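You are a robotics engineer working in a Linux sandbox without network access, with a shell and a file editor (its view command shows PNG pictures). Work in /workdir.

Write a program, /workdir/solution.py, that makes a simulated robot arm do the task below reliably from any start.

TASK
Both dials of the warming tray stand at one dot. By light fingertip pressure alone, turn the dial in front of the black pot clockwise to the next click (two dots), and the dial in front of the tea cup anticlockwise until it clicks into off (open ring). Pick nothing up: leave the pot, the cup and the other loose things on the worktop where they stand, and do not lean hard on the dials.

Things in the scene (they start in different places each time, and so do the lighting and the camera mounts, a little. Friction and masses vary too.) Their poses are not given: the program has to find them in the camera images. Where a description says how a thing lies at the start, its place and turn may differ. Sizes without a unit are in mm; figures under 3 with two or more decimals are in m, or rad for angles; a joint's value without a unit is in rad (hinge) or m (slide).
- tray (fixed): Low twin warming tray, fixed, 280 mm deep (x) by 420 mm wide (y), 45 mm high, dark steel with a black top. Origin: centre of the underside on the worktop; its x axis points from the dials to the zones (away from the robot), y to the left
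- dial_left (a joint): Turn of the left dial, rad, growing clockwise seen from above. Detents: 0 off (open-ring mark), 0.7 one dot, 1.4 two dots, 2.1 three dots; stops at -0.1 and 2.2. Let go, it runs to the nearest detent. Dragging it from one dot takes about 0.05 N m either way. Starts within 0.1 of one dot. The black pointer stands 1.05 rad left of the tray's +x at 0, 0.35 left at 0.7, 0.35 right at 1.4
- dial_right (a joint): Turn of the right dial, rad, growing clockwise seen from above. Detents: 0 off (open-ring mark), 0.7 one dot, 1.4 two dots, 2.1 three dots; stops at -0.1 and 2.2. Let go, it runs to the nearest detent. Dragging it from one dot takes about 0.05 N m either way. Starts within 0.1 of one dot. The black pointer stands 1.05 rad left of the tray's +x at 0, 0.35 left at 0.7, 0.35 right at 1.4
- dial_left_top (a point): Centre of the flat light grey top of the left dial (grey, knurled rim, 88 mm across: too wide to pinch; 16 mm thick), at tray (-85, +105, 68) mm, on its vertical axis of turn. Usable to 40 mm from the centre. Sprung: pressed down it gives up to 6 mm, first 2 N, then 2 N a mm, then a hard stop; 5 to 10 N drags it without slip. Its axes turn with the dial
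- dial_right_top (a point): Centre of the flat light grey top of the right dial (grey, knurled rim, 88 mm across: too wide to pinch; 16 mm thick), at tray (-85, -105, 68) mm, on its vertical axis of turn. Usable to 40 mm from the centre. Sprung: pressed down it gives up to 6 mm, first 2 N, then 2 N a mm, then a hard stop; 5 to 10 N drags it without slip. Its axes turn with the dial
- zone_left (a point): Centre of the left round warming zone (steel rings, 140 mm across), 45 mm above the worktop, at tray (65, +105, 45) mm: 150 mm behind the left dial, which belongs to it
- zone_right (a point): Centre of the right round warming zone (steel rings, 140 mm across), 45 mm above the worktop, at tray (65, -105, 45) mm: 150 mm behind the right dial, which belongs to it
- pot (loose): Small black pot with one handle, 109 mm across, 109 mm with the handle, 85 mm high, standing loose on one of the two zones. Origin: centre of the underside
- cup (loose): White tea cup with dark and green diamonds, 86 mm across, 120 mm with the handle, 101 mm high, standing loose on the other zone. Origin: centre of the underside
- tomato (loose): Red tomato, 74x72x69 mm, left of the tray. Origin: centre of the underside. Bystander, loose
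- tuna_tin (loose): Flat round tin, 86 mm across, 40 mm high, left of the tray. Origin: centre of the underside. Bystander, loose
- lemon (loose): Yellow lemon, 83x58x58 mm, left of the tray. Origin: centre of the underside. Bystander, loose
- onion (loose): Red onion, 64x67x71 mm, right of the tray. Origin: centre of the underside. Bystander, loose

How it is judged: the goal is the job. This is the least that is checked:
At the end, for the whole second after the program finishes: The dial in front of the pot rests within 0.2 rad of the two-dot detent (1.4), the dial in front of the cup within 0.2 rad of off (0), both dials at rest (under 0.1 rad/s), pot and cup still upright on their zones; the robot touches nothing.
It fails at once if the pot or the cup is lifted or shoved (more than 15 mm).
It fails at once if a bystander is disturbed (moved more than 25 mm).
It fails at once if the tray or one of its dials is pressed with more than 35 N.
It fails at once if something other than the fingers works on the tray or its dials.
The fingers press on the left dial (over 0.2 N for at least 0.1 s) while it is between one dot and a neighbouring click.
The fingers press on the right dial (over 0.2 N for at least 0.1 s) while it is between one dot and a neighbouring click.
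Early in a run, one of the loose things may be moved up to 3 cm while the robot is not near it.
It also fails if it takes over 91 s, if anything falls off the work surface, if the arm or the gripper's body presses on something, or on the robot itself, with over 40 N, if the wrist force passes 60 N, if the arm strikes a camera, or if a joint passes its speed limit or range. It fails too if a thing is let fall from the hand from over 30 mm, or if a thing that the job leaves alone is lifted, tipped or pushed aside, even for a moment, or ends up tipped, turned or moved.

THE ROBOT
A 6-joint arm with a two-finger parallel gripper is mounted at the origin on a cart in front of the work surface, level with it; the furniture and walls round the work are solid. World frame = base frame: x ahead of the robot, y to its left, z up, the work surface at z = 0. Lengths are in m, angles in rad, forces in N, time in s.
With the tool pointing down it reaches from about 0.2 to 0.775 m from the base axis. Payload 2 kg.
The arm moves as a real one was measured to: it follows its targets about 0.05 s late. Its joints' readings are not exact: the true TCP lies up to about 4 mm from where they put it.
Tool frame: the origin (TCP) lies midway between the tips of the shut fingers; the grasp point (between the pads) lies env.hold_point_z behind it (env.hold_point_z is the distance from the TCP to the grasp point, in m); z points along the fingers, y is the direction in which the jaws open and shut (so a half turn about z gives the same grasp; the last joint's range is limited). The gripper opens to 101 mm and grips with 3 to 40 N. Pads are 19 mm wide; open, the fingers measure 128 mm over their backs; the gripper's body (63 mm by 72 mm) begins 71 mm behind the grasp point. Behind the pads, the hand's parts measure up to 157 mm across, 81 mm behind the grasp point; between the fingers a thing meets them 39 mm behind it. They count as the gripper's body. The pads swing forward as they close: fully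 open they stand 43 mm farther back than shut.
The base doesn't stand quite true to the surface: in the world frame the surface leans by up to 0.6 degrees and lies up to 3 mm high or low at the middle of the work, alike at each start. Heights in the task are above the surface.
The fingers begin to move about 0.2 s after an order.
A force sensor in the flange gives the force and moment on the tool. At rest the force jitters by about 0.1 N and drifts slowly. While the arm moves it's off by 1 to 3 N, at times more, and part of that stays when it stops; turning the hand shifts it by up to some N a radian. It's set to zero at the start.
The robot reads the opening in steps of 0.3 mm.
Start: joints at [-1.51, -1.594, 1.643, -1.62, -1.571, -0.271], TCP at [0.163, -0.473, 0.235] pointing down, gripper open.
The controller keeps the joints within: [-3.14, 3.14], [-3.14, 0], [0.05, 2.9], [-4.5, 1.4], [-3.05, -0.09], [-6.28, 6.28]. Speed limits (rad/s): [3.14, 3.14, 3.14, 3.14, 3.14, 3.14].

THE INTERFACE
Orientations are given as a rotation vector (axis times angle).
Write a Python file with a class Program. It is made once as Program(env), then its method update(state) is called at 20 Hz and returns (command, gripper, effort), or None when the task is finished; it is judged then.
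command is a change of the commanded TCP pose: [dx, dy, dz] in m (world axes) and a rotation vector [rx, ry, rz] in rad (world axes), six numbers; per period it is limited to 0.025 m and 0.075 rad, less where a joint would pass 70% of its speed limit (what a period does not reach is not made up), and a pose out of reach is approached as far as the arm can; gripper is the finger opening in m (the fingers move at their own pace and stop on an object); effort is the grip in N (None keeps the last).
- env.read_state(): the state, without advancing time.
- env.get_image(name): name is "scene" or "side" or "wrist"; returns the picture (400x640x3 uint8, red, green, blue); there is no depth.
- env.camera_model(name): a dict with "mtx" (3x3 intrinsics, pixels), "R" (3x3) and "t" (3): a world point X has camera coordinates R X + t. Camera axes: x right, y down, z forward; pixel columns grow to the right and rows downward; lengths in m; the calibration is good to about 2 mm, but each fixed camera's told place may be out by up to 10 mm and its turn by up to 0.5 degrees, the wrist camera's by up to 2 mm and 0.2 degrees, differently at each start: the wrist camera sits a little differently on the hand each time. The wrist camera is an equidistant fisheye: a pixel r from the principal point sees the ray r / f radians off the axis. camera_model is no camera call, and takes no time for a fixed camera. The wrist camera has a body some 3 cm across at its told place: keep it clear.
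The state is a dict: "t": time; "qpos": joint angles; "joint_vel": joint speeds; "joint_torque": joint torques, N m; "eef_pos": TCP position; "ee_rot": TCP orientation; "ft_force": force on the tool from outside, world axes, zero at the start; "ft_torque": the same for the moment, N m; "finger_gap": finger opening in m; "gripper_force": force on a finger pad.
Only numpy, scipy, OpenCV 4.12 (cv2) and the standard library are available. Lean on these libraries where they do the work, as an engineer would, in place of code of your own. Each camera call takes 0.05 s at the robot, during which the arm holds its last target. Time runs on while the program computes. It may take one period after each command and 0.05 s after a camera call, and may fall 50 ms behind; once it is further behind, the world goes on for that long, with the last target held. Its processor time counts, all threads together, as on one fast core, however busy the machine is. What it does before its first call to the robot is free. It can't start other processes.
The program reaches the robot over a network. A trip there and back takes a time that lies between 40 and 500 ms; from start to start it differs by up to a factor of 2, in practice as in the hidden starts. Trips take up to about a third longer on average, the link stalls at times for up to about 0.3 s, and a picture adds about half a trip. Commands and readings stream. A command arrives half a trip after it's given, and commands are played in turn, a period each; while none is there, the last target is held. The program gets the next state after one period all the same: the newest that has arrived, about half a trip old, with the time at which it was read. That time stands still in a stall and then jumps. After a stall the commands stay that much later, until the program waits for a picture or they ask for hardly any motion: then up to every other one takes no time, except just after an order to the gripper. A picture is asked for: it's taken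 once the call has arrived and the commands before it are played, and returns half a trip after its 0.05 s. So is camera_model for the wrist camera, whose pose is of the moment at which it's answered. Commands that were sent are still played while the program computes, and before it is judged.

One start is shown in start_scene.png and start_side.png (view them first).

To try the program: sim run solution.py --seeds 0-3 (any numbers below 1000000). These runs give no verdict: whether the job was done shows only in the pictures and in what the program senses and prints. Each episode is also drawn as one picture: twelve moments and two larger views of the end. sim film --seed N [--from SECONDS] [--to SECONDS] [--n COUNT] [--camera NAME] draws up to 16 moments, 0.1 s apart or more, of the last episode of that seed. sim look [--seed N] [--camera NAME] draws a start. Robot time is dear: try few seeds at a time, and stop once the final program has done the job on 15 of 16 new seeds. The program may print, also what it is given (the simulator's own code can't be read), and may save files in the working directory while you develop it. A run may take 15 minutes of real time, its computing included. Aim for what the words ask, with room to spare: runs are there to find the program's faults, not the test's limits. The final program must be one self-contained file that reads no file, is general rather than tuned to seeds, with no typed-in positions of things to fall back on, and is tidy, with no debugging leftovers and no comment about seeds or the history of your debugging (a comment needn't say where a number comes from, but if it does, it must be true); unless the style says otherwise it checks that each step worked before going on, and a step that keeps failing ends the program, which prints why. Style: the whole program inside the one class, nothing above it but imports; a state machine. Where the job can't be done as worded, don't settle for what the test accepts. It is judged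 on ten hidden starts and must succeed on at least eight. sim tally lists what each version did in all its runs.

View /workdir/start_scene.png

View /workdir/start_side.png

```bash
cd /workdir; ls -la; sim --help; sim run --help; sim look --help; sim film --help; nproc
```

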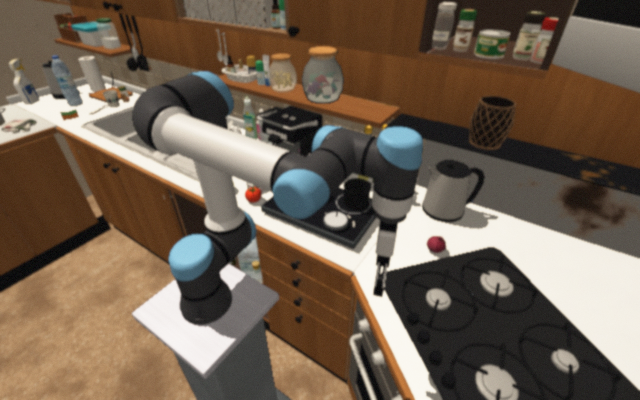

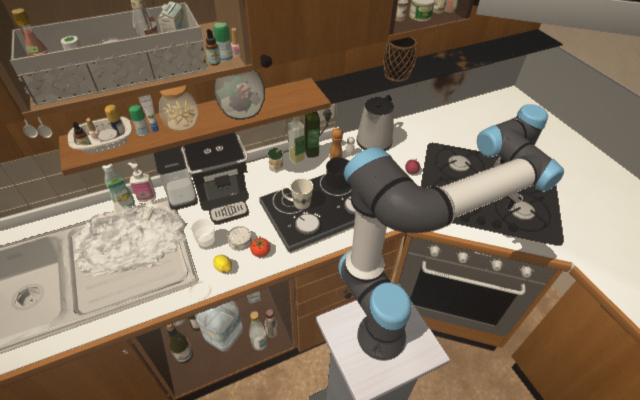

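```text
total 792
drwxr-xr-x  3 agent agent   4096 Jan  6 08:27 .
drwxr-xr-x 23 root  root    4096 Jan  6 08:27 ..
drwxr-xr-x  2 agent agent   4096 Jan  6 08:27 pics
-rw-r--r--  1 agent agent 417024 Jan  1  1970 start_scene.png
-rw-r--r--  1 agent agent 380354 Jan  1  1970 start_side.png
usage: sim [-h] {run,look,film,tally} ...

positional arguments:
  {run,look,film,tally}

options:
  -h, --help            show this help message and exit
usage: sim run [-h] [--seeds SEEDS] [--film] program

positional arguments:
  program

options:
  -h, --help     show this help message and exit
  --seeds SEEDS
  --film
usage: sim look [-h] [--seed SEED] [--camera CAMERA]

options:
  -h, --help       show this help message and exit
  --seed SEED
  --camera CAMERA
usage: sim film [-h] [--seed SEED] [--from START] [--to STOP] [--n N]
                [--camera CAMERA]

options:
  -h, --help       show this help message and exit
  --seed SEED
  --from START
  --to STOP
  --n N
  --camera CAMERA
4
```

```bash
cd /workdir; sim look --seed 0 --camera wrist; sim look --seed 1 --camera side; sim look --seed 2 --camera side;  sim look --seed 3; ls pics
cat > p0.py <<'E'
import numpy as np, cv2
class Program:
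    def __init__(s, env):
        s.env=env
        np.set_printoptions(precision=4,suppress=True)
        print(env.read_state(), env.hold_point_z)
        for n in ['scene','side','wrist']:
            m=env.camera_model(n); print(n,m, -np.array(m['R']).T@m['t'])
        print([a for a in dir(env) if not a.startswith('_')])
    def update(s,st):
        print(st['t'])
        return None
E
sim run p0.py --seeds 0
```

```text
picture: /workdir/pics/look_1.png
picture: /workdir/pics/look_2.png
picture: /workdir/pics/look_3.png
picture: /workdir/pics/look_4.png
look_1.png
look_2.png
look_3.png
look_4.png
seed 0: ran (1.74 s)
  peaks (forces smoothed over 0.04 s; joint_speed as a share of its limit): {'wrist_N': 0.02, 'joint_speed': 0.0}
  printed:
    {'t': 0.0, 'qpos': array([-1.5103, -1.5939,  1.6434, -1.6203, -1.5708, -0.2713]), 'joint_vel': array([ 0.0006, -0.0003, -0.0012, -0.0009, -0.0008, -0.0002]), 'joint_torque': array([ -0.2597, -21.0452, -22.5424,  -2.4283,  -0.0021,   0.0046]), 'eef_pos': array([ 0.1629, -0.4727,  0.235 ]), 'ee_rot': array([ 2.5578, -1.8241, -0.    ]), 'ft_force': array([0., 0., 0.]), 'ft_torque': array([-0.    , -0.0006,  0.0004]), 'gripper_force': 0.0, 'finger_gap': 0.1007} 0.015
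    scene {'mtx': array([[337.2575,   0.    , 321.4693],
           [  0.    , 337.2575, 193.1966],
           [  0.    ,   0.    ,   1.    ]]), 'R': array([[ 0.5726, -0.8191, -0.0337],
           [-0.5057, -0.3205, -0.801 ],
           [ 0.6453,  0.4757, -0.5977]]), 't': array([-0.3499,  0.3065,  1.0496])} [-0.322  -0.6876  0.8612]
    side {'mtx': array([[430.9688,   0.    , 319.4539],
           [  0.    , 430.9688, 198.3391],
           [  0.    ,   0.    ,   1.    ]]), 'R': array([[-0.4544, -0.8905, -0.0233],
           [-0.6429,  0.346 , -0.6833],
           [ 0.6166, -0.2955, -0.7298]]), 't': array([0.1962, 0.4045, 1.3719])} [-0.4967  0.4401  1.2821]
    wrist {'mtx': array([[309.7069,   0.    , 322.328 ],
           [  0.    , 309.7069, 203.6306],
           [  0.    ,   0.    ,   1.    ]]), 'R': array([[-0.9449, -0.3275, -0.0005],
           [-0.3057,  0.8815,  0.3597],
           [-0.1174,  0.3401, -0.9331]]), 't': array([-0.0106,  0.3943,  0.5889])} [ 0.1797 -0.5513  0.4076]
    ['PlanningError', 'camera_model', 'get_image', 'hold_point_z', 'read_state']
    0.2417
1 run
```

View /workdir/pics/look_1.png

View /workdir/pics/look_2.png

View /workdir/pics/look_3.png

View /workdir/pics/look_4.png

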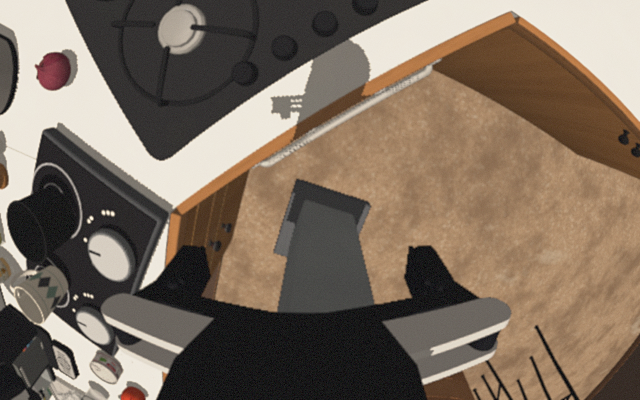

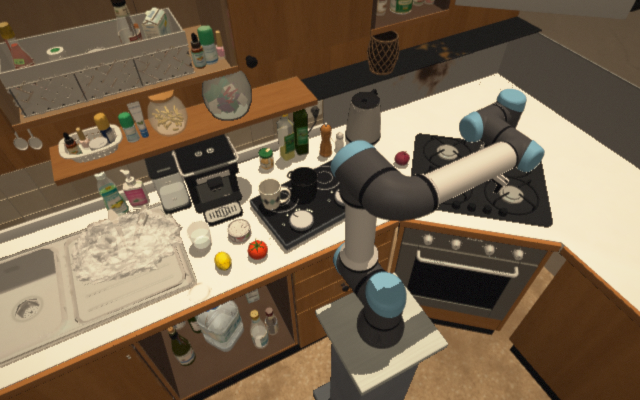

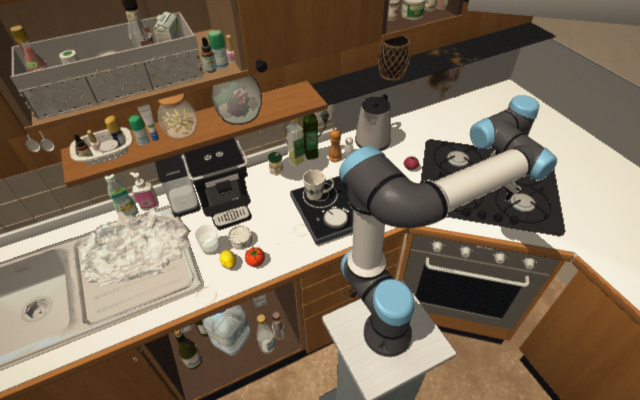

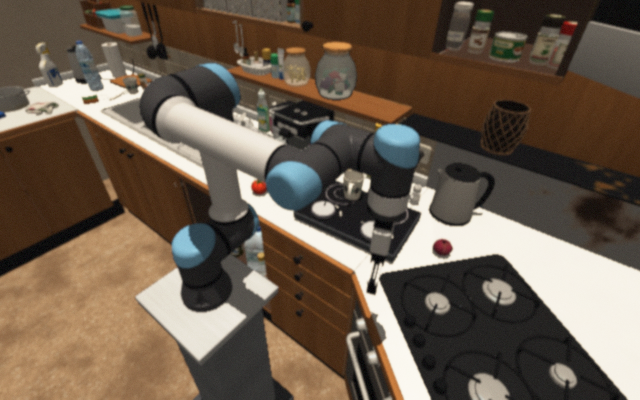

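```bash
cd /workdir; cat > g.py <<'E'
import numpy as np
np.set_printoptions(precision=3,suppress=True)
S=(430.97,(319.45,198.34),np.array([[-0.4544,-0.8905,-0.0233],[-0.6429,0.346,-0.6833],[0.6166,-0.2955,-0.7298]]),np.array([-0.4967,0.4401,1.2821]))
C=(337.26,(321.47,193.2),np.array([[0.5726,-0.8191,-0.0337],[-0.5057,-0.3205,-0.801],[0.6453,0.4757,-0.5977]]),np.array([-0.322,-0.6876,0.8612]))
def ray(c,p): d=c[2].T@np.array([(p[0]-c[1][0])/c[0],(p[1]-c[1][1])/c[0],1]); return d/np.linalg.norm(d)
def pl(c,p,z): d=ray(c,p); return c[3]+d*(z-c[3][2])/d[2]
def tri(p,q):
    a,b=ray(S,p),ray(C,q); s=np.linalg.lstsq(np.c_[a,-b],C[3]-S[3],rcond=None)[0]; return S[3]+a*s[0],C[3]+b*s[1]
print(pl(S,(307,222),.068),pl(C,(336,219),.068),pl(S,(335,217),.068),pl(S,(301,218),.068))
print('shelf',tri((332,103),(385,120)),'kettle',tri((378,103),(452,167)),'onion',tri((413,166),(436,244)))
E
python3 g.py
```

```text
[0.445 0.043 0.068] [ 0.436 -0.188  0.068] [ 0.417 -0.059  0.068] [0.473 0.054 0.068]
shelf (array([ 0.724, -0.211,  0.334]), array([ 0.726, -0.213,  0.338])) kettle (array([ 0.788, -0.468,  0.21 ]), array([ 0.778, -0.465,  0.195])) onion (array([ 0.553, -0.514,  0.015]), array([ 0.558, -0.516,  0.02 ]))
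```

```bash
cd /workdir; mkdir -p data; cat > p1.py <<'E'
import numpy as np, cv2, pickle, time, os
from scipy.spatial.transform import Rotation as Ro
class Program:
    def __init__(s, env):
        s.env=env; st=env.read_state(); s.p=np.array(st['eef_pos']); s.R=Ro.from_rotvec(st['ee_rot']); s.g=s.run(); s.out=[]
        np.set_printoptions(precision=4,suppress=True)
    def update(s,st):
        s.st=st
        c=next(s.g,None)
        return None if c is None else (c,0.0,20)
    def go(s,p,R):
        d=np.array(p)-s.p; r=(R*s.R.inv()).as_rotvec()
        n=int(max(np.linalg.norm(d)/.01,np.linalg.norm(r)/.03,8))
        u=np.diff((1-np.cos(np.linspace(0,np.pi,n+1)))/2)
        for k in u: yield np.r_[d*k,r*k]
        s.p=np.array(p); s.R=R
    def snap(s):
        for i in range(8): yield np.zeros(6)
        im=s.env.get_image('wrist'); m=s.env.camera_model('wrist'); st=s.env.read_state()
        print(st['t'],st['eef_pos']-s.p,st['qpos'],st['ft_force'],st['finger_gap'])
        s.out.append((im,m,st))
    def run(s):
        D=Ro.from_rotvec([np.pi,0,0])
        yield from s.go([.30,-.30,.27],Ro.from_rotvec([0,0,-.6])*D)
        yield from s.go([.37,-.10,.26],Ro.from_rotvec([0,-.37,0])*D)
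        yield from s.snap()
        yield from s.go([.40,-.10,.19],D)
        yield from s.snap()
        k=len(os.listdir('data'))
        pickle.dump(s.out,open(f'data/{k}.pkl','wb'))
E
sim run p1.py --seeds 0-3
cat > show.py <<'E'
import pickle,numpy as np,cv2,sys
rows=[np.hstack([o[0] for o in pickle.load(open(f'data/{k}.pkl','rb'))]) for k in sys.argv[1:]]
cv2.imwrite('m.png',np.vstack(rows)[...,::-1])
E
python3 show.py 0 1 2 3
```

View /workdir/m.png

```text
seed 0: ran (7.27 s)
  peaks (forces smoothed over 0.04 s; joint_speed as a share of its limit): {'wrist_N': 1.73, 'joint_speed': 0.34}
  printed:
    3.5833 [0. 0. 0.] [-0.9034 -2.211   2.0992 -1.6946 -1.2828 -0.8691] [-10.7842  -6.0831  -3.7979] -0.0
    5.7083 [-0.  0. -0.] [-0.576  -1.8046  1.9401 -1.7062 -1.5708 -0.576 ] [-12.3731  -5.3794  -0.1824] -0.0
seed 1: ran (7.47 s)
  peaks (forces smoothed over 0.04 s; joint_speed as a share of its limit): {'wrist_N': 3.72, 'joint_speed': 0.34}
  printed:
    3.6667 [-0.  0. -0.] [-0.9034 -2.211   2.0992 -1.6946 -1.2828 -0.8691] [-0.1106  8.6755  1.9651] -0.0
    5.875 [-0. -0. -0.] [-0.576  -1.8046  1.9401 -1.7063 -1.5708 -0.576 ] [2.6495 8.6029 0.691 ] -0.0
seed 2: ran (7.27 s)
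  peaks (forces smoothed over 0.04 s; joint_speed as a share of its limit): {'wrist_N': 3.38, 'joint_speed': 0.34}
  printed:
    3.5333 [-0.  0.  0.] [-0.9034 -2.211   2.0992 -1.6946 -1.2828 -0.8691] [-0.6966  2.3643  0.56  ] -0.0
    5.7667 [-0. -0. -0.] [-0.576  -1.8046  1.9401 -1.7063 -1.5708 -0.576 ] [-0.2143  2.4893  0.4883] -0.0
seed 3: ran (7.72 s)
  peaks (forces smoothed over 0.04 s; joint_speed as a share of its limit): {'wrist_N': 4.66, 'joint_speed': 0.33}
  printed:
    3.7417 [0. 0. 0.] [-0.9034 -2.211   2.0992 -1.6946 -1.2828 -0.8691] [-3.0243 -0.4717 -1.2409] -0.0
    6.0917 [-0. -0. -0.] [-0.576  -1.8046  1.9401 -1.7063 -1.5708 -0.576 ] [-2.867   0.1626 -0.8476] -0.0
seed 0 drawn, picture: /workdir/pics/film_5_0.png
seed 1 drawn, picture: /workdir/pics/film_5_1.png
seed 2 drawn, picture: /workdir/pics/film_5_2.png
seed 3 drawn, picture: /workdir/pics/film_5_3.png
4 run
```

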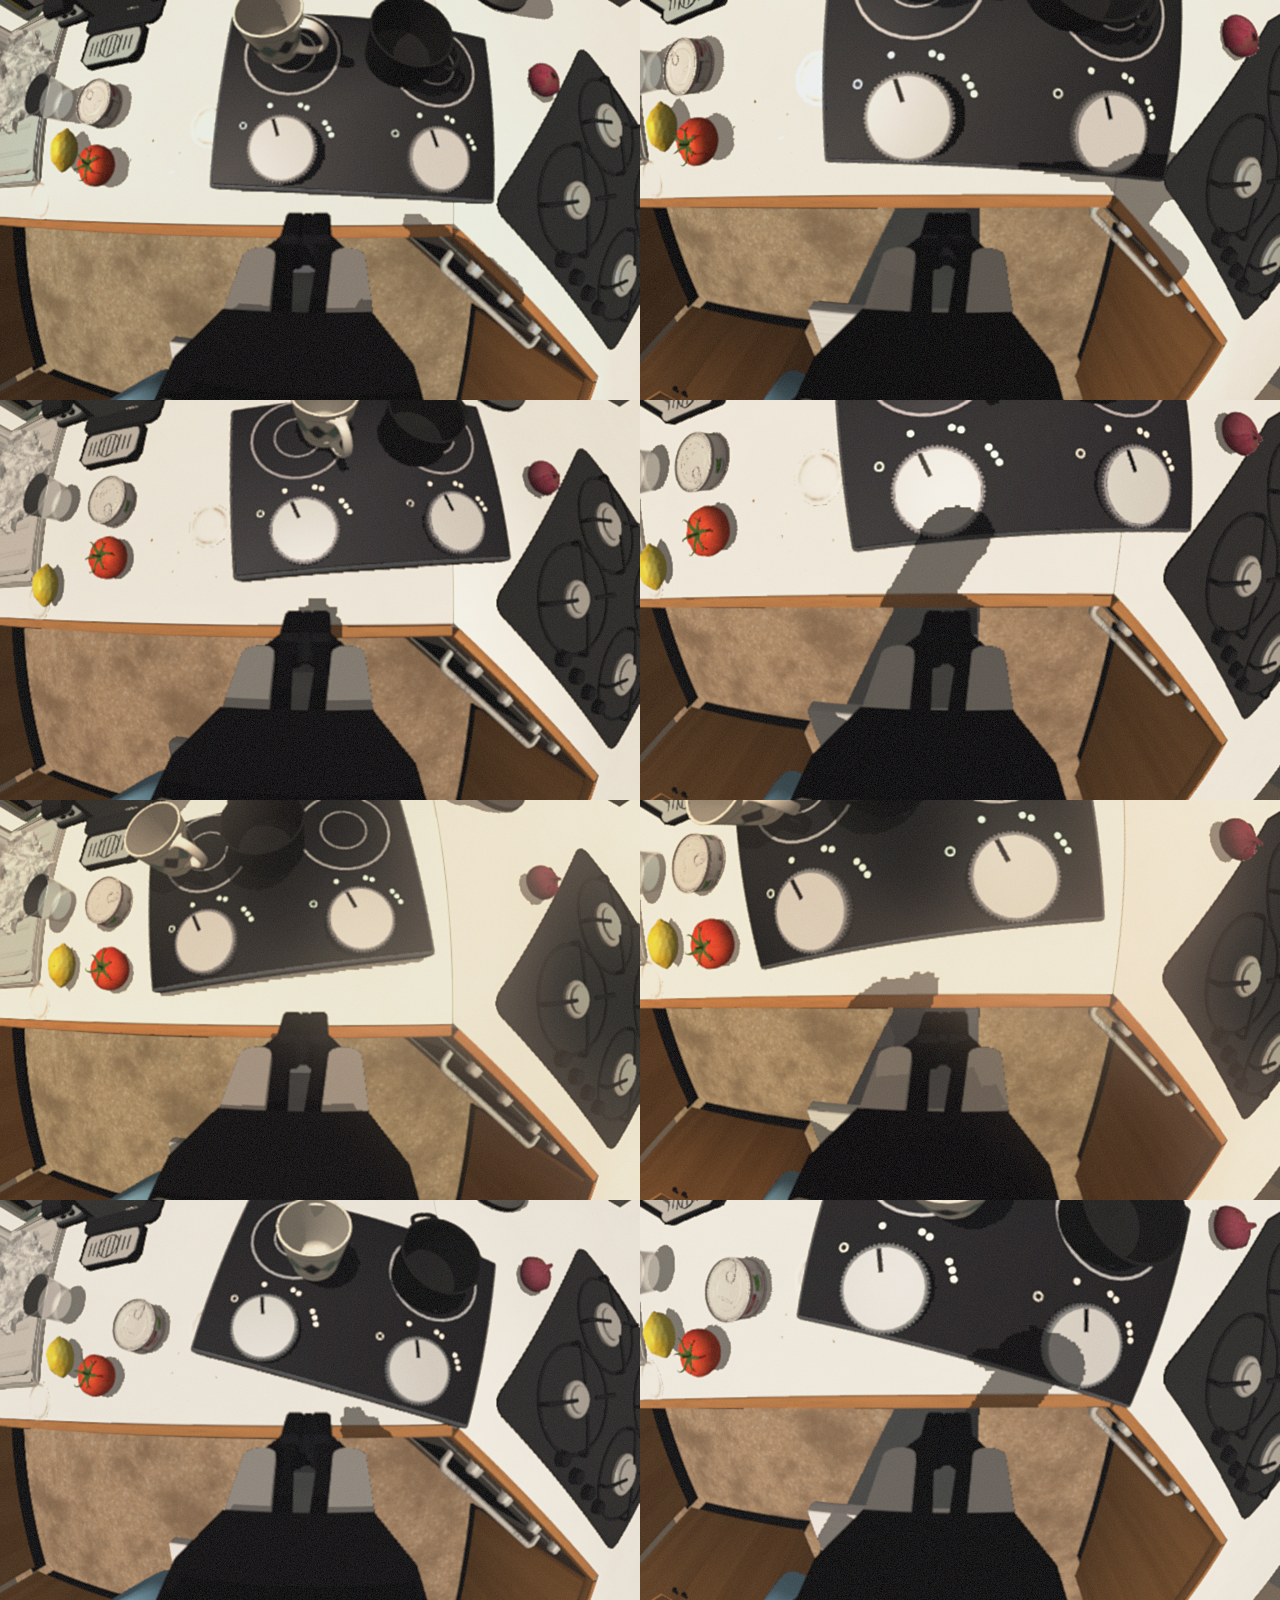

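```bash
cd /workdir; cat > rect.py <<'E'
import pickle,numpy as np,cv2,sys
def proj(m,P):
    c=P@np.array(m['R']).T+m['t']; r=np.hypot(c[...,0],c[...,1]); k=np.arctan2(r,c[...,2])/np.maximum(r,1e-9)*m['mtx'][0,0]
    return (c[...,:2]*k[...,None]+m['mtx'][:2,2]).astype('f4')
def rect(im,m,z):
    X,Y=np.meshgrid(.80-np.arange(480)*.001,.25-np.arange(680)*.001,indexing='ij')
    return cv2.remap(im,proj(m,np.dstack([X,Y,X*0+z])),None,cv2.INTER_CUBIC)
rows=[]
for k in range(4):
    im,m,st=pickle.load(open(f'data/{k}.pkl','rb'))[0]
    print(st['t'],-m['R'].T@m['t'])
    rows.append((255*(rect(im,m,.045)/255)**.55).astype('u1'))
cv2.imwrite('m.png',np.vstack([np.hstack(rows[:2]),np.hstack(rows[2:])])[...,::-1])
E
python3 rect.py
```

View /workdir/m.png

View /workdir/pics/film_5_1.png

```text
3.5333 [ 0.38193393 -0.10973867  0.44981133]
3.7417 [ 0.38193367 -0.10974056  0.44981247]
3.6667 [ 0.38193324 -0.10973943  0.44981202]
3.5833 [ 0.38193263 -0.10974219  0.44981307]
```

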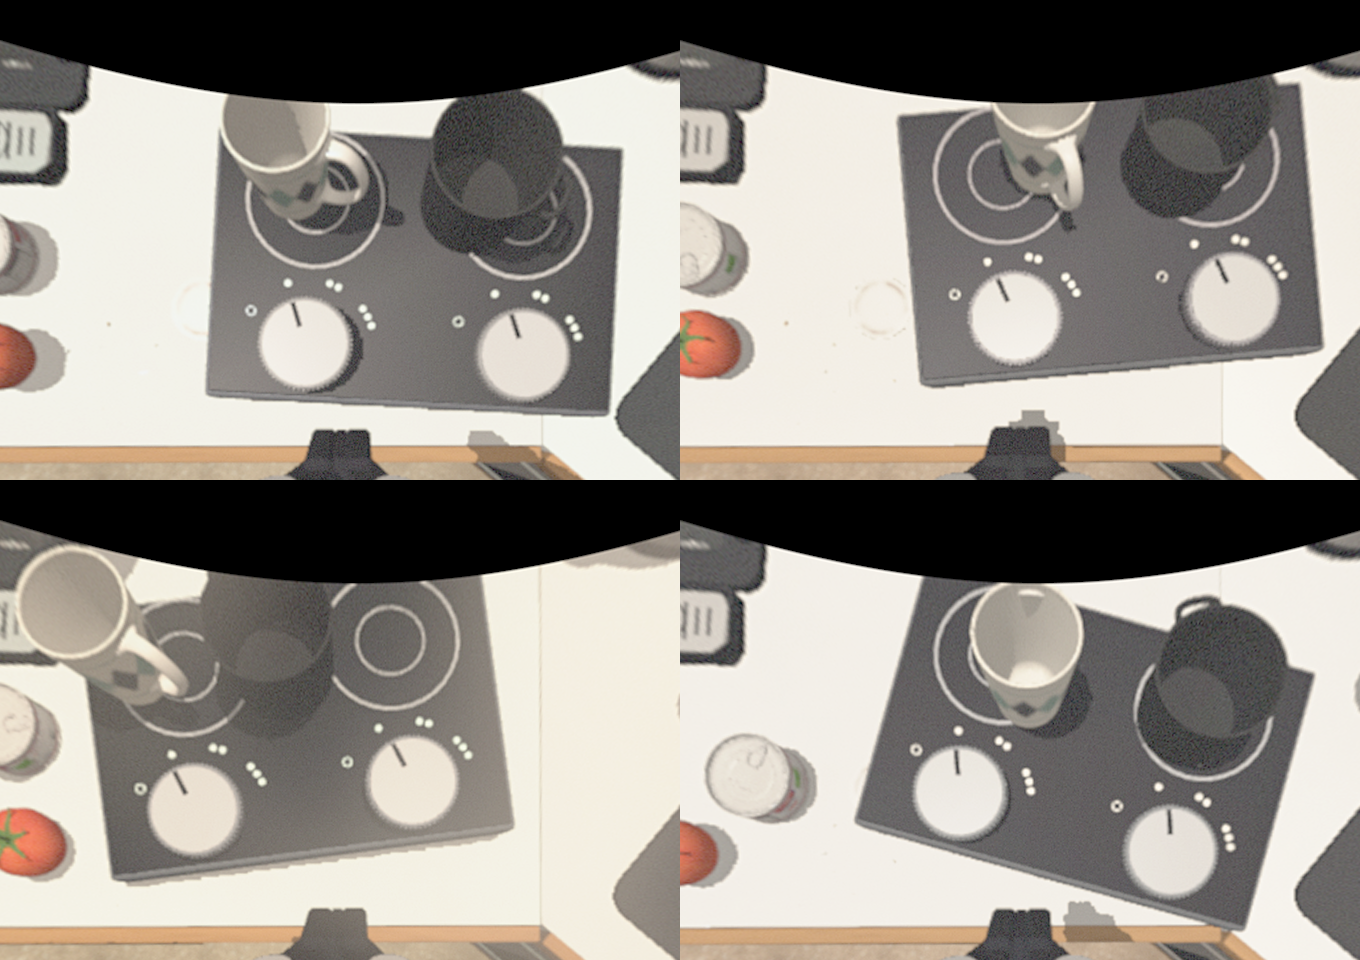

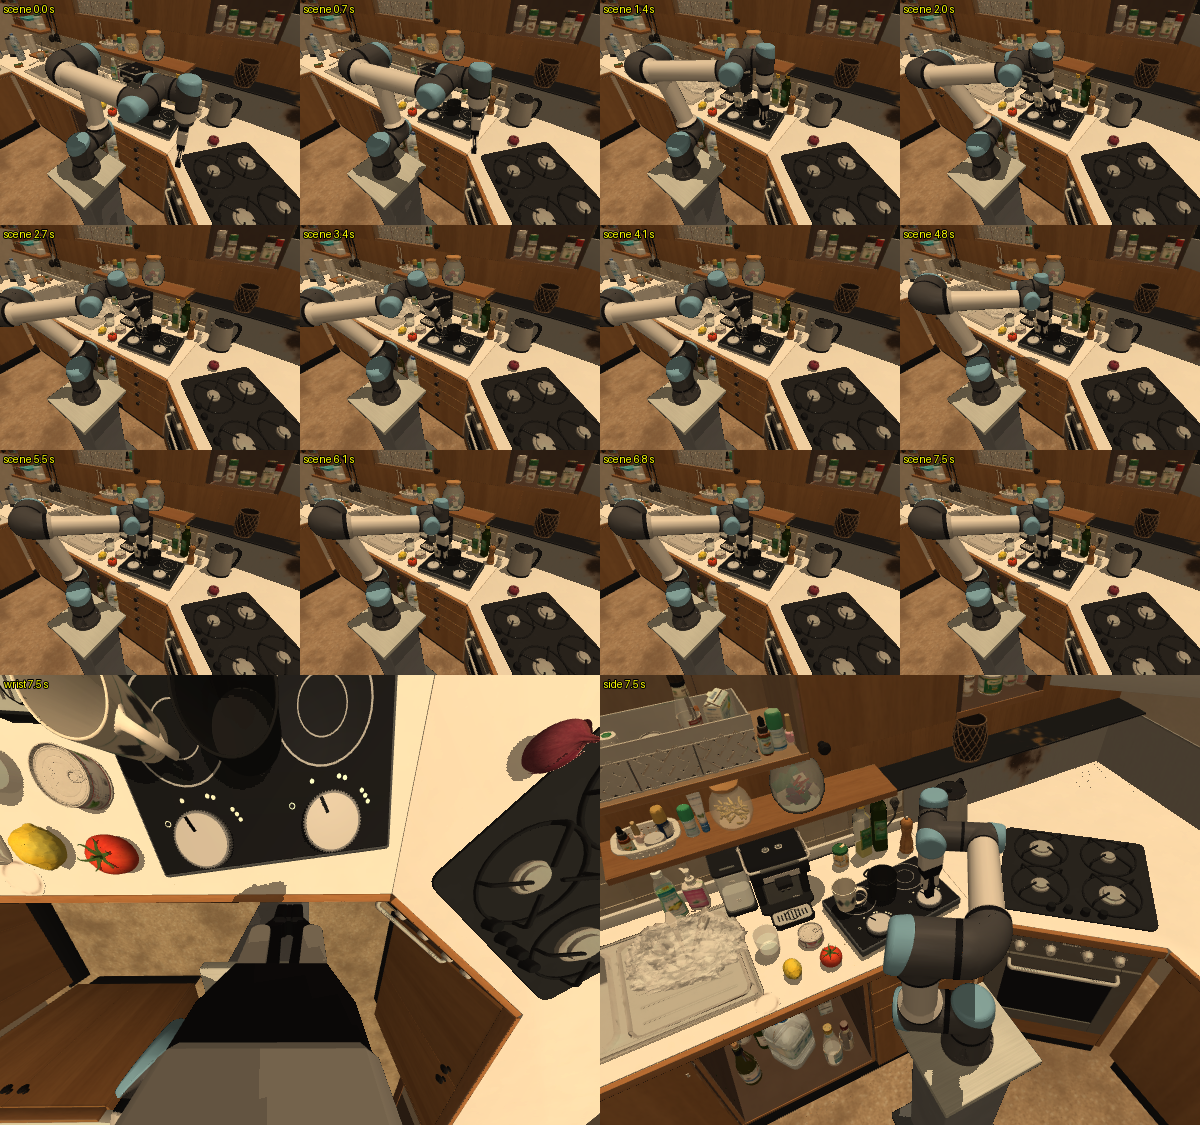

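```bash
cd /workdir; rm -f l.txt; for s in $(seq 4 33); do sim look --seed $s --camera side | awk '{print $2}' >> l.txt; done
python3 -c "
import cv2,numpy as np
ims=[cv2.resize(cv2.imread(f.strip())[135:265,235:385],None,fx=1.8,fy=1.8,interpolation=cv2.INTER_CUBIC) for f in open('l.txt')]
for i,m in enumerate(ims): cv2.putText(m,str(i+4),(3,20),0,.7,(0,0,255),2)
cv2.imwrite('m.png',np.vstack([np.hstack(ims[i:i+6]) for i in range(0,30,6)]))"
```

View /workdir/m.png

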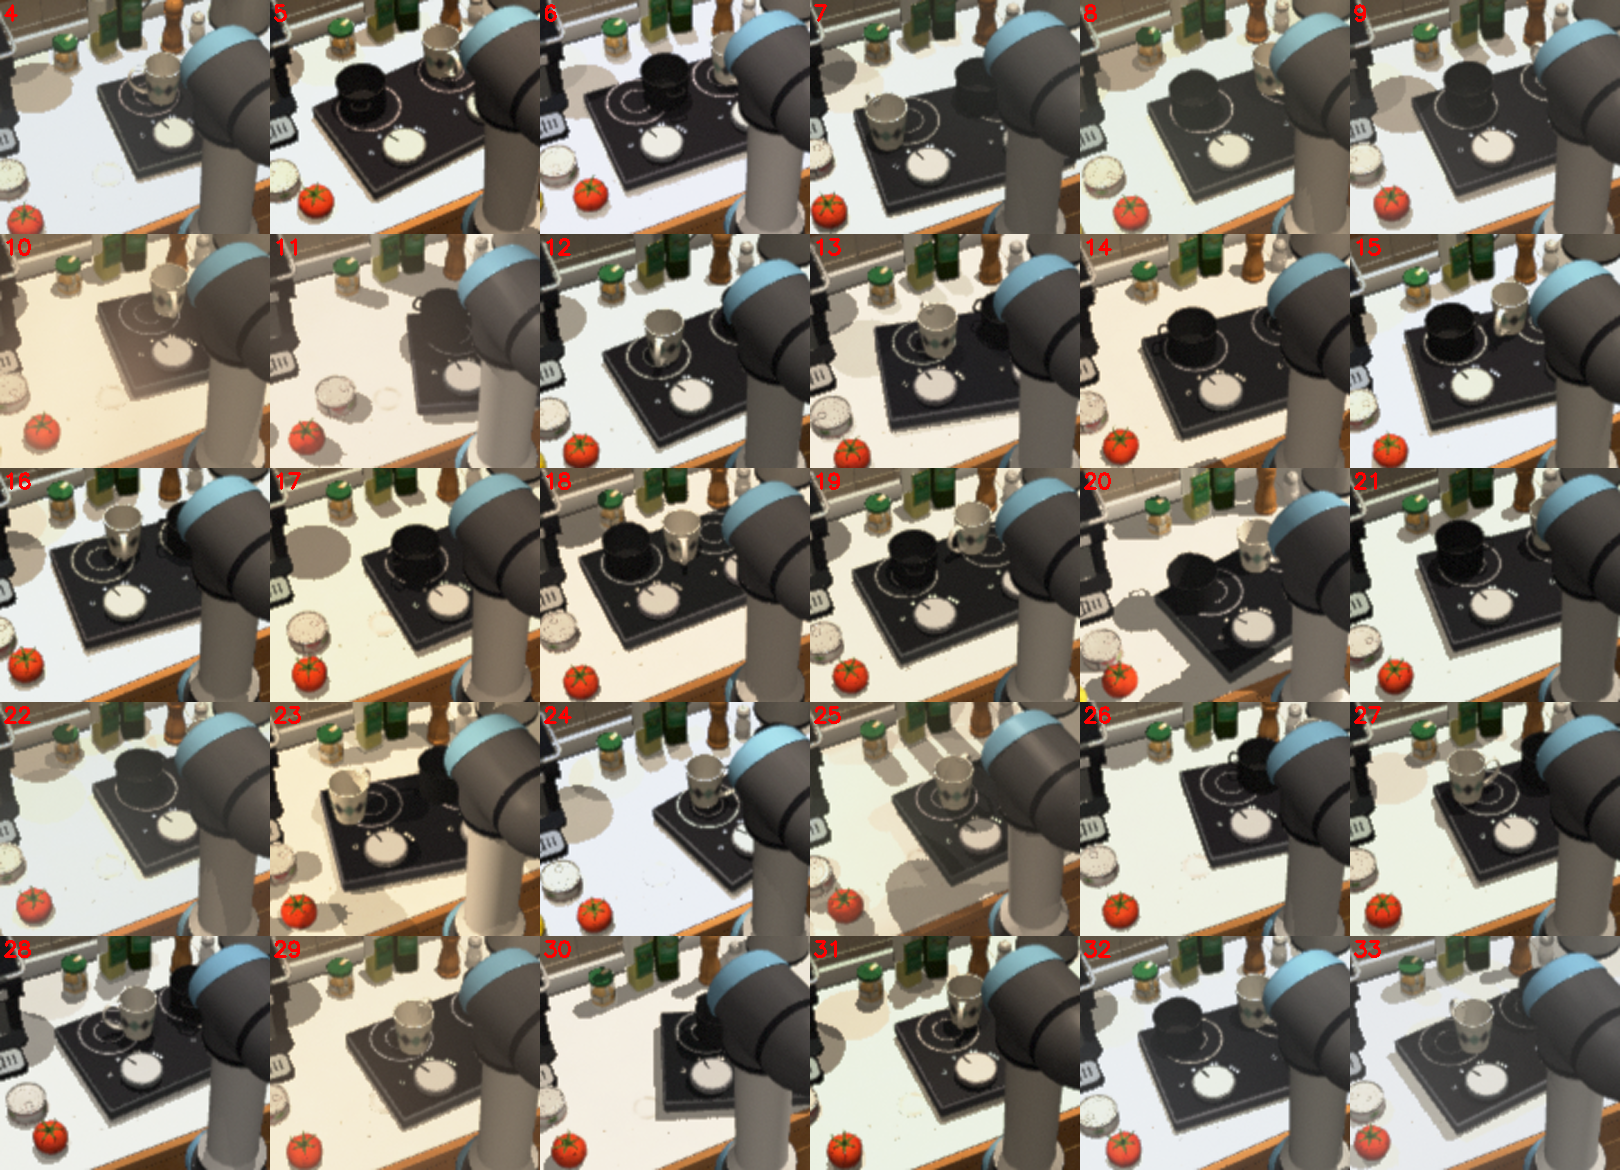

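```bash
cd /workdir; cat > solution.py <<'E'
from collections import deque

import cv2
import numpy as np
from scipy import ndimage
from scipy.optimize import least_squares
from scipy.spatial.distance import cdist
from scipy.spatial.transform import Rotation


class Program:
    """Turns the pot's dial up to two dots and the cup's dial off with the shut fingertips.

    A state is a method that may queue a motion and returns the next state, which
    runs once that motion has been sent and the arm has come to rest.

        start -> find_tray -> assign_dials -> view_dial -> read_dial -> ... -> check_job
        read_dial -> tare -> touch -> press -> turn -> release -> view_dial

    The tray frame used here has its origin midway between the dials, on the worktop.
    """

    PERIOD = 0.05
    TIME_LIMIT = 85.0
    MAX_TRIES = 3

    # Tray and dials; pairs are ordered left, right.
    SIDES = ("left", "right")
    DIAL_SPACING = 0.210
    DIAL_RADIUS = 0.044
    DIAL_TOP = 0.068
    DIAL_STIFFNESS = 2000.0
    TRAY_TOP = 0.045
    ZONES = np.array([[0.150, 0.105], [0.150, -0.105]])
    RING_RADII = (0.035, 0.069)
    POINTER_AT_OFF = 1.05
    OFF, TWO_DOTS = 0.0, 1.4
    DIAL_TOLERANCE = 0.12

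    # Vessels: height, radius at the foot, radius at the rim.
    CUP = (0.101, 0.030, 0.043)
    POT = (0.085, 0.050, 0.054)

    # Viewing. Tilting the hand by CAMERA_TILT makes the wrist camera look straight down.
    CAMERA_TILT = 0.37
    CAMERA_AHEAD = 0.080
    TRANSIT = (0.30, -0.30, 0.27)
    SEARCH = (0.35, -0.10, 0.26)
    VIEW_HEIGHT = 0.130

    # Pressing.
    PRESS_RADIUS = 0.025
    HEIGHT_MARGIN = 0.015
    TOUCH_SPEED = 0.005
    TOUCH_LEAD = 0.002
    TOUCH_FORCE = 3.5
    PRESS_FORCE = 7.5
    PRESS_TOLERANCE = 1.0
    FORCE_LIMIT = 20.0

    def __init__(self, env):
        self.env = env
        self.now = env.read_state()
        self.pos = np.array(self.now["eef_pos"], float)
        self.rot = Rotation.from_rotvec(self.now["ee_rot"])
        self.path = deque()
        self.forces = deque(maxlen=6)
        self.state = self.start
        self.must_settle = False
        self.waited = self.rested = 0
        self.force_zero = None
        self.tries = self.turns = self.adjustments = 0
        self.dials = self.origin = self.yaw = None
        self.pot_side = self.side = self.angle = None
        self.goals = {}
        self.to_do = []

    def update(self, state):
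        self.now = state
        self.forces.append(np.array(state["ft_force"], float))
        self.supervise()
        if not self.path and self.is_ready():
            if self.state is None:
                return None
            self.state = self.state()
        return self.next_command(), 0.0, 20.0

    def supervise(self):
        """Breaks off on too much force or when time runs out."""
        if self.state is None:
            return
        if self.now["t"] > self.TIME_LIMIT:
            self.state = self.give_up("out of time")
        elif self.force_zero is not None:
            force = np.linalg.norm(self.forces[-1] - self.force_zero)
            if force > self.FORCE_LIMIT:
                self.state = self.abandon_turn(f"{force:.0f} N on the fingers")

    # ---------------------------------------------------------------- states

    def start(self):
        self.move(self.TRANSIT, self.hand(-0.6))
        self.move(self.SEARCH, self.hand(0.0, self.CAMERA_TILT))
        return self.find_tray

    def find_tray(self):
        dials = self.detect_dials(self.look())
        if dials is None:
            self.tries += 1
            if self.tries >= self.MAX_TRIES:
                return self.give_up("the two dials were not found")
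            self.move(np.add(self.SEARCH, (0.0, 0.07 * (-1) ** self.tries, 0.02)), self.rot)
            return self.find_tray
        self.tries = 0
        self.set_tray(dials)
        self.move_to_overview()
        return self.assign_dials

    def assign_dials(self):
        vessels = self.detect_vessels(self.look())
        if vessels is None:
            return self.look_again(self.assign_dials, "the pot and the cup were not told apart")
        pot, cup = vessels
        self.tries = 0
        self.pot_side = 0 if pot[1] > cup[1] else 1
        for name, place, side in (("pot", pot, self.pot_side), ("cup", cup, 1 - self.pot_side)):
            offset = np.linalg.norm(place - self.ZONES[side])
            print(f"{name}: {self.SIDES[side]} dial, {1000 * offset:.0f} mm from that zone's centre")
            if offset > self.RING_RADII[-1]:
                print(f"note: the {name} is off its zone; going by the order of pot and cup")
        self.goals = {self.pot_side: self.TWO_DOTS, 1 - self.pot_side: self.OFF}
        self.to_do = [0, 1]
        return self.next_dial

    def next_dial(self):
        if not self.to_do:
            self.move_to_overview()
            return self.check_job
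        self.side = self.to_do.pop(0)
        self.turns = 0
        return self.view_dial

    def view_dial(self):
        """Puts the camera right above the dial, where an error in height matters least."""
        spot = self.dials[self.side] - self.CAMERA_AHEAD * self.heading(self.yaw)
        self.move((*spot, self.VIEW_HEIGHT), self.hand(self.yaw))
        return self.read_dial

    def read_dial(self):
        name = self.SIDES[self.side]
        reading = self.measure_dial(self.look(), self.dials[self.side])
        if reading is None:
            return self.look_again(self.read_dial, f"the {name} dial could not be read")
        self.tries = 0
        self.dials[self.side], self.angle = reading
        print(f"{name} dial at {self.angle:.2f} rad, wanted {self.goals[self.side]:.2f}")
        if abs(self.angle - self.goals[self.side]) < self.DIAL_TOLERANCE:
            return self.next_dial
        if self.turns >= self.MAX_TRIES:
            return self.give_up(f"the {name} dial does not reach its click")
        self.turns += 1
        self.move(*self.press_pose(0.0, self.DIAL_TOP + self.HEIGHT_MARGIN), speed=0.08)
        return self.tare

    def tare(self):
        if self.now["finger_gap"] > 0.003:
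            return self.give_up("the fingers did not shut")
        self.force_zero = np.mean(self.forces, axis=0)
        self.adjustments = 0
        return self.touch

    def touch(self):
        """Creeps down, never far ahead of the last reading, however late that arrives."""
        if self.forces[-1][2] - self.force_zero[2] > self.TOUCH_FORCE:
            self.must_settle = True
            return self.press
        if self.pos[2] < self.DIAL_TOP - self.HEIGHT_MARGIN:
            return self.abandon_turn("no dial under the fingers")
        if self.now["eef_pos"][2] - self.pos[2] < self.TOUCH_LEAD:
            self.path.append((self.pos - (0, 0, self.TOUCH_SPEED * self.PERIOD), self.rot))
        return self.touch

    def press(self):
        """Trims the depth until the force, read at rest, is right for dragging."""
        force = np.mean(self.forces, axis=0)[2] - self.force_zero[2]
        if abs(force - self.PRESS_FORCE) < self.PRESS_TOLERANCE:
            print(f"pressing with {force:.1f} N")
            return self.turn
        self.adjustments += 1
        if self.adjustments > 8:
            return self.abandon_turn("the pressing force does not settle")
        if force < self.TOUCH_FORCE / 2:
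            return self.touch
        rise = np.clip((force - self.PRESS_FORCE) / self.DIAL_STIFFNESS, -0.002, 0.002)
        self.move(self.pos + (0, 0, rise), self.rot)
        return self.press

    def turn(self):
        """Carries the fingertips round the dial's axis, turning with it, at a fixed height."""
        duration = abs(self.goals[self.side] - self.angle) / 0.3
        self.queue(self.press_pose(share, self.pos[2]) for share in self.ramp(duration))
        return self.release

    def release(self):
        self.lift()
        return self.view_dial

    def check_job(self):
        view = self.look()
        readings = [self.measure_dial(view, centre) for centre in self.dials]
        vessels = self.detect_vessels(view)
        if vessels is None or any(reading is None for reading in readings):
            return self.look_again(self.check_job, "the result could not be checked")
        pot, cup = vessels
        if (0 if pot[1] > cup[1] else 1) != self.pot_side:
            return self.give_up("the pot is not on the side where it was first seen")
        angles = [angle for _, angle in readings]
        self.to_do = [side for side in (0, 1)
                      if abs(angles[side] - self.goals[side]) > self.DIAL_TOLERANCE]
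        if self.to_do:
            return self.next_dial
        print(f"done: pot's dial at {angles[self.pot_side]:.2f} rad, "
              f"cup's dial at {angles[1 - self.pot_side]:.2f} rad")
        return None

    # -------------------------------------------------------------- recovery

    def look_again(self, state, reason):
        """Repeats a looking state from a slightly different place."""
        self.tries += 1
        if self.tries >= self.MAX_TRIES:
            return self.give_up(reason)
        self.move(self.pos + (0.0, 0.025 * self.tries * (-1) ** self.tries, 0.015), self.rot)
        return state

    def abandon_turn(self, reason):
        print(f"backing off: {reason}")
        self.lift()
        return self.view_dial

    def give_up(self, reason):
        """Clears the dial, if working on it, and ends the program."""
        print(f"stopped: {reason}")
        self.path.clear()
        if self.force_zero is not None:
            self.lift()
        return None

    # ---------------------------------------------------------------- motion

    @staticmethod
    def heading(yaw):
        return np.stack([np.cos(yaw), np.sin(yaw)], axis=-1)

    @staticmethod
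    def hand(yaw, tilt=0.0):
        """Fingers down, tipped forward by tilt, with the camera's side towards yaw."""
        return Rotation.from_euler("xyz", (np.pi, -tilt, yaw))

    def press_pose(self, share, height):
        """Pose on the dial's near side, away from the vessels, part way through the turn."""
        yaw = self.yaw + (0.5 - share) * (self.goals[self.side] - self.angle)
        spot = self.dials[self.side] - self.PRESS_RADIUS * self.heading(yaw)
        return np.array([*spot, height]), self.hand(yaw)

    def move_to_overview(self):
        self.move((*self.origin, self.SEARCH[2]), self.hand(self.yaw, self.CAMERA_TILT))

    def lift(self):
        self.path.clear()
        self.force_zero = None
        self.move((*self.pos[:2], self.DIAL_TOP + 2 * self.HEIGHT_MARGIN), self.rot, speed=0.04)

    def ramp(self, duration):
        """Smooth progress from 0 to 1, one value a period."""
        steps = max(int(np.ceil(duration / self.PERIOD)), 4)
        return (1 - np.cos(np.linspace(0, np.pi, steps + 1)[1:])) / 2

    def move(self, pos, rot, speed=0.16):
        """Queues a straight move from the end of the path queued so far."""
        pos0, rot0 = self.path[-1] if self.path else (self.pos, self.rot)
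        shift, swing = np.subtract(pos, pos0), (rot * rot0.inv()).as_rotvec()
        duration = max(np.linalg.norm(shift) / speed, np.linalg.norm(swing) / 0.5)
        self.queue((pos0 + share * shift, Rotation.from_rotvec(share * swing) * rot0)
                   for share in self.ramp(duration))

    def queue(self, poses):
        self.path.extend(poses)
        self.must_settle = True
        self.waited = self.rested = 0

    def next_command(self):
        if not self.path:
            return np.zeros(6)
        pos, rot = self.path.popleft()
        command = np.r_[pos - self.pos, (rot * self.rot.inv()).as_rotvec()]
        self.pos, self.rot = pos, rot
        return command

    def is_ready(self):
        """True once the readings have shown the arm at its target for a full force window."""
        if not self.must_settle:
            return True
        miss = np.linalg.norm(self.now["eef_pos"] - self.pos)
        twist = (Rotation.from_rotvec(self.now["ee_rot"]) * self.rot.inv()).magnitude()
        still = np.max(np.abs(self.now["joint_vel"])) < 0.01
        self.rested = self.rested + 1 if still and miss < 0.0005 and twist < 0.005 else 0
        self.waited += 1
        if self.rested <= self.forces.maxlen and self.waited * self.PERIOD < 2.5:
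            return False
        self.must_settle = False
        self.waited = self.rested = 0
        if self.state is not None and (miss > 0.005 or twist > 0.03):
            self.state = self.give_up("the arm did not reach its target")
            return False
        return True

    # ---------------------------------------------------------------- vision

    def look(self):
        """The wrist picture as log brightness, in which shadows keep contrasts, and its camera."""
        grey = cv2.cvtColor(self.env.get_image("wrist"), cv2.COLOR_RGB2GRAY).astype(np.float32)
        camera = {key: np.array(value, float)
                  for key, value in self.env.camera_model("wrist").items()}
        return np.log(cv2.GaussianBlur(grey, (0, 0), 0.6) + 10.0), camera

    @staticmethod
    def sample(view, points, height):
        """Log brightness at a 2-D array of world (x, y) points on a level plane."""
        image, camera = view
        rays = np.dstack([points, np.full(points.shape[:2], height)]) @ camera["R"].T + camera["t"]
        off_axis = np.linalg.norm(rays[..., :2], axis=-1, keepdims=True) + 1e-12
        bent = rays[..., :2] / off_axis * np.arctan2(off_axis, rays[..., 2:])
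        pixels = (bent * np.diag(camera["mtx"])[:2] + camera["mtx"][:2, 2]).astype(np.float32)
        return cv2.remap(image, pixels, None, cv2.INTER_LINEAR, borderMode=cv2.BORDER_REPLICATE)

    @staticmethod
    def grid(x_range, y_range, step):
        return np.dstack(np.meshgrid(np.arange(*x_range, step), np.arange(*y_range, step),
                                     indexing="ij"))

    def polar(self, centre, angles, radii):
        """Points round a centre, indexed by angle, then radius."""
        return centre + self.heading(angles)[:, None, :] * np.asarray(radii)[None, :, None]

    def set_tray(self, dials):
        self.dials = np.array(dials)
        self.origin = self.dials.mean(axis=0)
        across = self.dials[0] - self.dials[1]
        self.yaw = np.arctan2(-across[0], across[1])

    def to_world(self, points):
        return self.origin + points @ self.heading(self.yaw + np.array([0, np.pi / 2]))

    def detect_dials(self, view):
        """Centres (left, right) of the best two bright discs of the dials' size and spacing."""
        step = 0.002
        points = self.grid((0.28, 0.70), (-0.52, 0.32), step)
        plan = ndimage.uniform_filter(self.sample(view, points, self.DIAL_TOP), 2)
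        inner, outer = (self.DIAL_RADIUS - 0.007) / step, (self.DIAL_RADIUS + 0.007) / step
        contrasts = [ndimage.shift(plan, -inner * way, order=0, mode="nearest")
                     - ndimage.shift(plan, -outer * way, order=0, mode="nearest")
                     for way in self.heading(np.linspace(0, 2 * np.pi, 24, endpoint=False))]
        score = ndimage.gaussian_filter(np.sort(contrasts, axis=0)[2:8].mean(axis=0), 1.0)
        peaks = (score == ndimage.maximum_filter(score, 21)) & (score > 0.15)
        centres, scores = points[peaks], score[peaks]
        across = centres[:, None] - centres[None, :]
        fits = ((np.abs(np.linalg.norm(across, axis=-1) - self.DIAL_SPACING) < 0.015)
                & (across[..., 1] > self.DIAL_SPACING / 2))
        if not fits.any():
            return None
        merit = np.minimum.outer(scores, scores) * fits
        pair = np.unravel_index(np.argmax(merit), merit.shape)
        dials = [self.fit_rim(view, centres[index]) for index in pair]
        return None if any(dial is None for dial in dials) else dials

    def fit_rim(self, view, guess):
        """Centre of the circle fitted to a dial's edge, or None if the fit is poor."""
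        angles = np.linspace(0, 2 * np.pi, 120, endpoint=False)
        radii = np.arange(0.030, 0.056, 0.0005)
        centre = guess
        for _ in range(2):
            spokes = self.sample(view, self.polar(centre, angles, radii), self.DIAL_TOP)
            slope = ndimage.gaussian_filter(np.exp(spokes), (1, 2), order=(0, 1),
                                            mode=("wrap", "nearest"))
            edge = centre + self.heading(angles) * radii[np.argmin(slope, axis=1), None]
            fit = least_squares(lambda c: np.linalg.norm(edge - c[:2], axis=1) - c[2],
                                [*centre, self.DIAL_RADIUS], loss="cauchy", f_scale=0.001)
            centre = fit.x[:2]
        on_circle = np.mean(np.abs(fit.fun) < 0.002)
        return centre if on_circle > 0.6 and abs(fit.x[2] - self.DIAL_RADIUS) < 0.005 else None

    def measure_dial(self, view, guess):
        """A dial's centre and its turn, read from the dark pointer, or None."""
        centre = self.fit_rim(view, guess)
        if centre is None:
            return None
        turns = np.arange(-0.5, 2.6, 0.01)
        points = self.polar(centre, self.yaw + self.POINTER_AT_OFF - turns,
                            np.arange(0.022, 0.036, 0.001))
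        dips = ndimage.black_tophat(self.sample(view, points, self.DIAL_TOP), size=(41, 1))
        darkness = ndimage.gaussian_filter1d(np.median(dips, axis=1), 4)
        return (centre, turns[np.argmax(darkness)]) if darkness.max() > 0.2 else None

    def hidden_by(self, vessel, places, points, view):
        """For each place of a vessel, which points of the tray's top it hides from the camera."""
        height, foot, rim = vessel
        eye = -view[1]["R"].T @ view[1]["t"]
        places, points = self.to_world(places), self.to_world(points)
        hidden = np.zeros((len(places), len(points)), bool)
        for level in np.linspace(0, 1, 4):
            crossing = points + (eye[:2] - points) * level * height / (eye[2] - self.TRAY_TOP)
            hidden |= cdist(places, crossing) < foot + level * (rim - foot)
        return hidden

    def detect_vessels(self, view):
        """Places (pot, cup) in the tray frame, or None if the picture leaves them in doubt.

        The cup shows bright on the black top. The pot is black on black, so it is
        found by the parts of the zones' steel rings that it hides.
        """
        places = self.grid((0.07, 0.225), (-0.20, 0.205), 0.01).reshape(-1, 2)

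        top = self.grid((0.055, 0.216), (-0.20, 0.201), 0.005)
        plan = ndimage.grey_opening(self.sample(view, self.to_world(top), self.TRAY_TOP), size=3)
        bright = np.clip(plan - np.median(plan), 0.0, 0.6).ravel()
        covers = self.hidden_by(self.CUP, places, top.reshape(-1, 2), view)
        best = np.argmax(covers @ (bright - 0.25))
        cup = places[best]
        if bright[covers[best]].mean() < 0.25:
            return None

        angles = np.linspace(0, 2 * np.pi, 60, endpoint=False)
        offsets = np.linspace(-0.008, 0.008, 17)
        spokes = np.concatenate([self.polar(zone, angles, radius + offsets)
                                 for zone in self.ZONES for radius in self.RING_RADII])
        profiles = self.sample(view, self.to_world(spokes), self.TRAY_TOP)
        ridge = profiles[:, 3:-3].max(axis=1) - np.maximum(profiles[:, 0], profiles[:, -1])
        dark = profiles.max(axis=1) < np.median(plan) + 0.4
        ring_points = spokes[:, len(offsets) // 2]
        missing = dark & (ridge < 0.3) & ~self.hidden_by(self.CUP, cup[None], ring_points, view)[0]
        evidence = missing.astype(float) - (ridge > 0.4)
        score = self.hidden_by(self.POT, places, ring_points, view) @ evidence
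        score[np.linalg.norm(places - cup, axis=1) < 0.08] = 0.0
        on_left = places[:, 1] > cup[1]
        lead = abs(score[on_left].max(initial=0.0) - score[~on_left].max(initial=0.0))
        if lead < 6:
            return None
        return places[score >= score.max() - 1].mean(axis=0), cup
E
cat > off.py <<'E'
import pickle,numpy as np,cv2,sys,time,glob
from solution import Program
np.set_printoptions(precision=4,suppress=True)
class Env:
    def read_state(s): return dict(eef_pos=np.zeros(3),ee_rot=np.zeros(3))
    def get_image(s,n): return s.im
    def camera_model(s,n): return s.m
if __name__=='__main__':
  for k in range(4):
    o=pickle.load(open(f'data/{k}.pkl','rb')); e=Env(); P=Program(e)
    e.im,e.m,_=o[0]; v=P.look(); t=time.time(); d=P.detect_dials(v); P.set_tray(d)
    print(P.dials.ravel(),P.yaw,np.linalg.norm(d[0]-d[1]),P.detect_vessels(v),time.time()-t)
    for i in (0,1):
        e.im,e.m,_=o[i]; v=P.look(); print('   ',[P.measure_dial(v,c) for c in d])
E
python3 off.py
```

```text
[ 0.4533 -0.0571  0.4426 -0.2651] -0.051412455232569085 0.2082456780388143 (array([ 0.15, -0.05]), array([0.15, 0.12])) 0.11444711685180664
    [(array([ 0.4532, -0.0571]), np.float64(0.7200000000000011)), (array([ 0.4426, -0.2651]), np.float64(0.670000000000001))]
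    [(array([ 0.4545, -0.0563]), np.float64(0.7300000000000011)), (array([ 0.4436, -0.2656]), np.float64(0.660000000000001))]
[ 0.477  -0.0861  0.4953 -0.2924] 0.08840118330116063 0.20711620758842703 (array([ 0.145, -0.07 ]), array([0.15, 0.06])) 0.1025705337524414
    [(array([ 0.4769, -0.0861]), np.float64(0.7100000000000011)), (array([ 0.4953, -0.2923]), np.float64(0.7200000000000011))]
    [(array([ 0.4785, -0.0857]), np.float64(0.7200000000000011)), (array([ 0.4984, -0.2938]), np.float64(0.670000000000001))]
[ 0.4663  0.0478  0.493  -0.1594] 0.12809437579046684 0.2089718912892363 (array([0.13 , 0.005]), array([0.14, 0.14])) 0.09829568862915039
    [(array([0.4663, 0.0478]), np.float64(0.7200000000000011)), (array([ 0.493 , -0.1594]), np.float64(0.680000000000001))]
    [(array([0.4666, 0.0484]), np.float64(0.7200000000000011)), (array([ 0.4942, -0.1595]), np.float64(0.680000000000001))]
[ 0.4827 -0.0332  0.4266 -0.2342] -0.2725341169822433 0.2086879255060436 (array([ 0.145, -0.09 ]), array([0.11, 0.07])) 0.09902667999267578
    [(array([ 0.4827, -0.0332]), np.float64(0.7000000000000011)), (array([ 0.4266, -0.2342]), np.float64(0.7000000000000011))]
    [(array([ 0.4836, -0.0334]), np.float64(0.7000000000000011)), (array([ 0.4275, -0.2349]), np.float64(0.6900000000000011))]
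```

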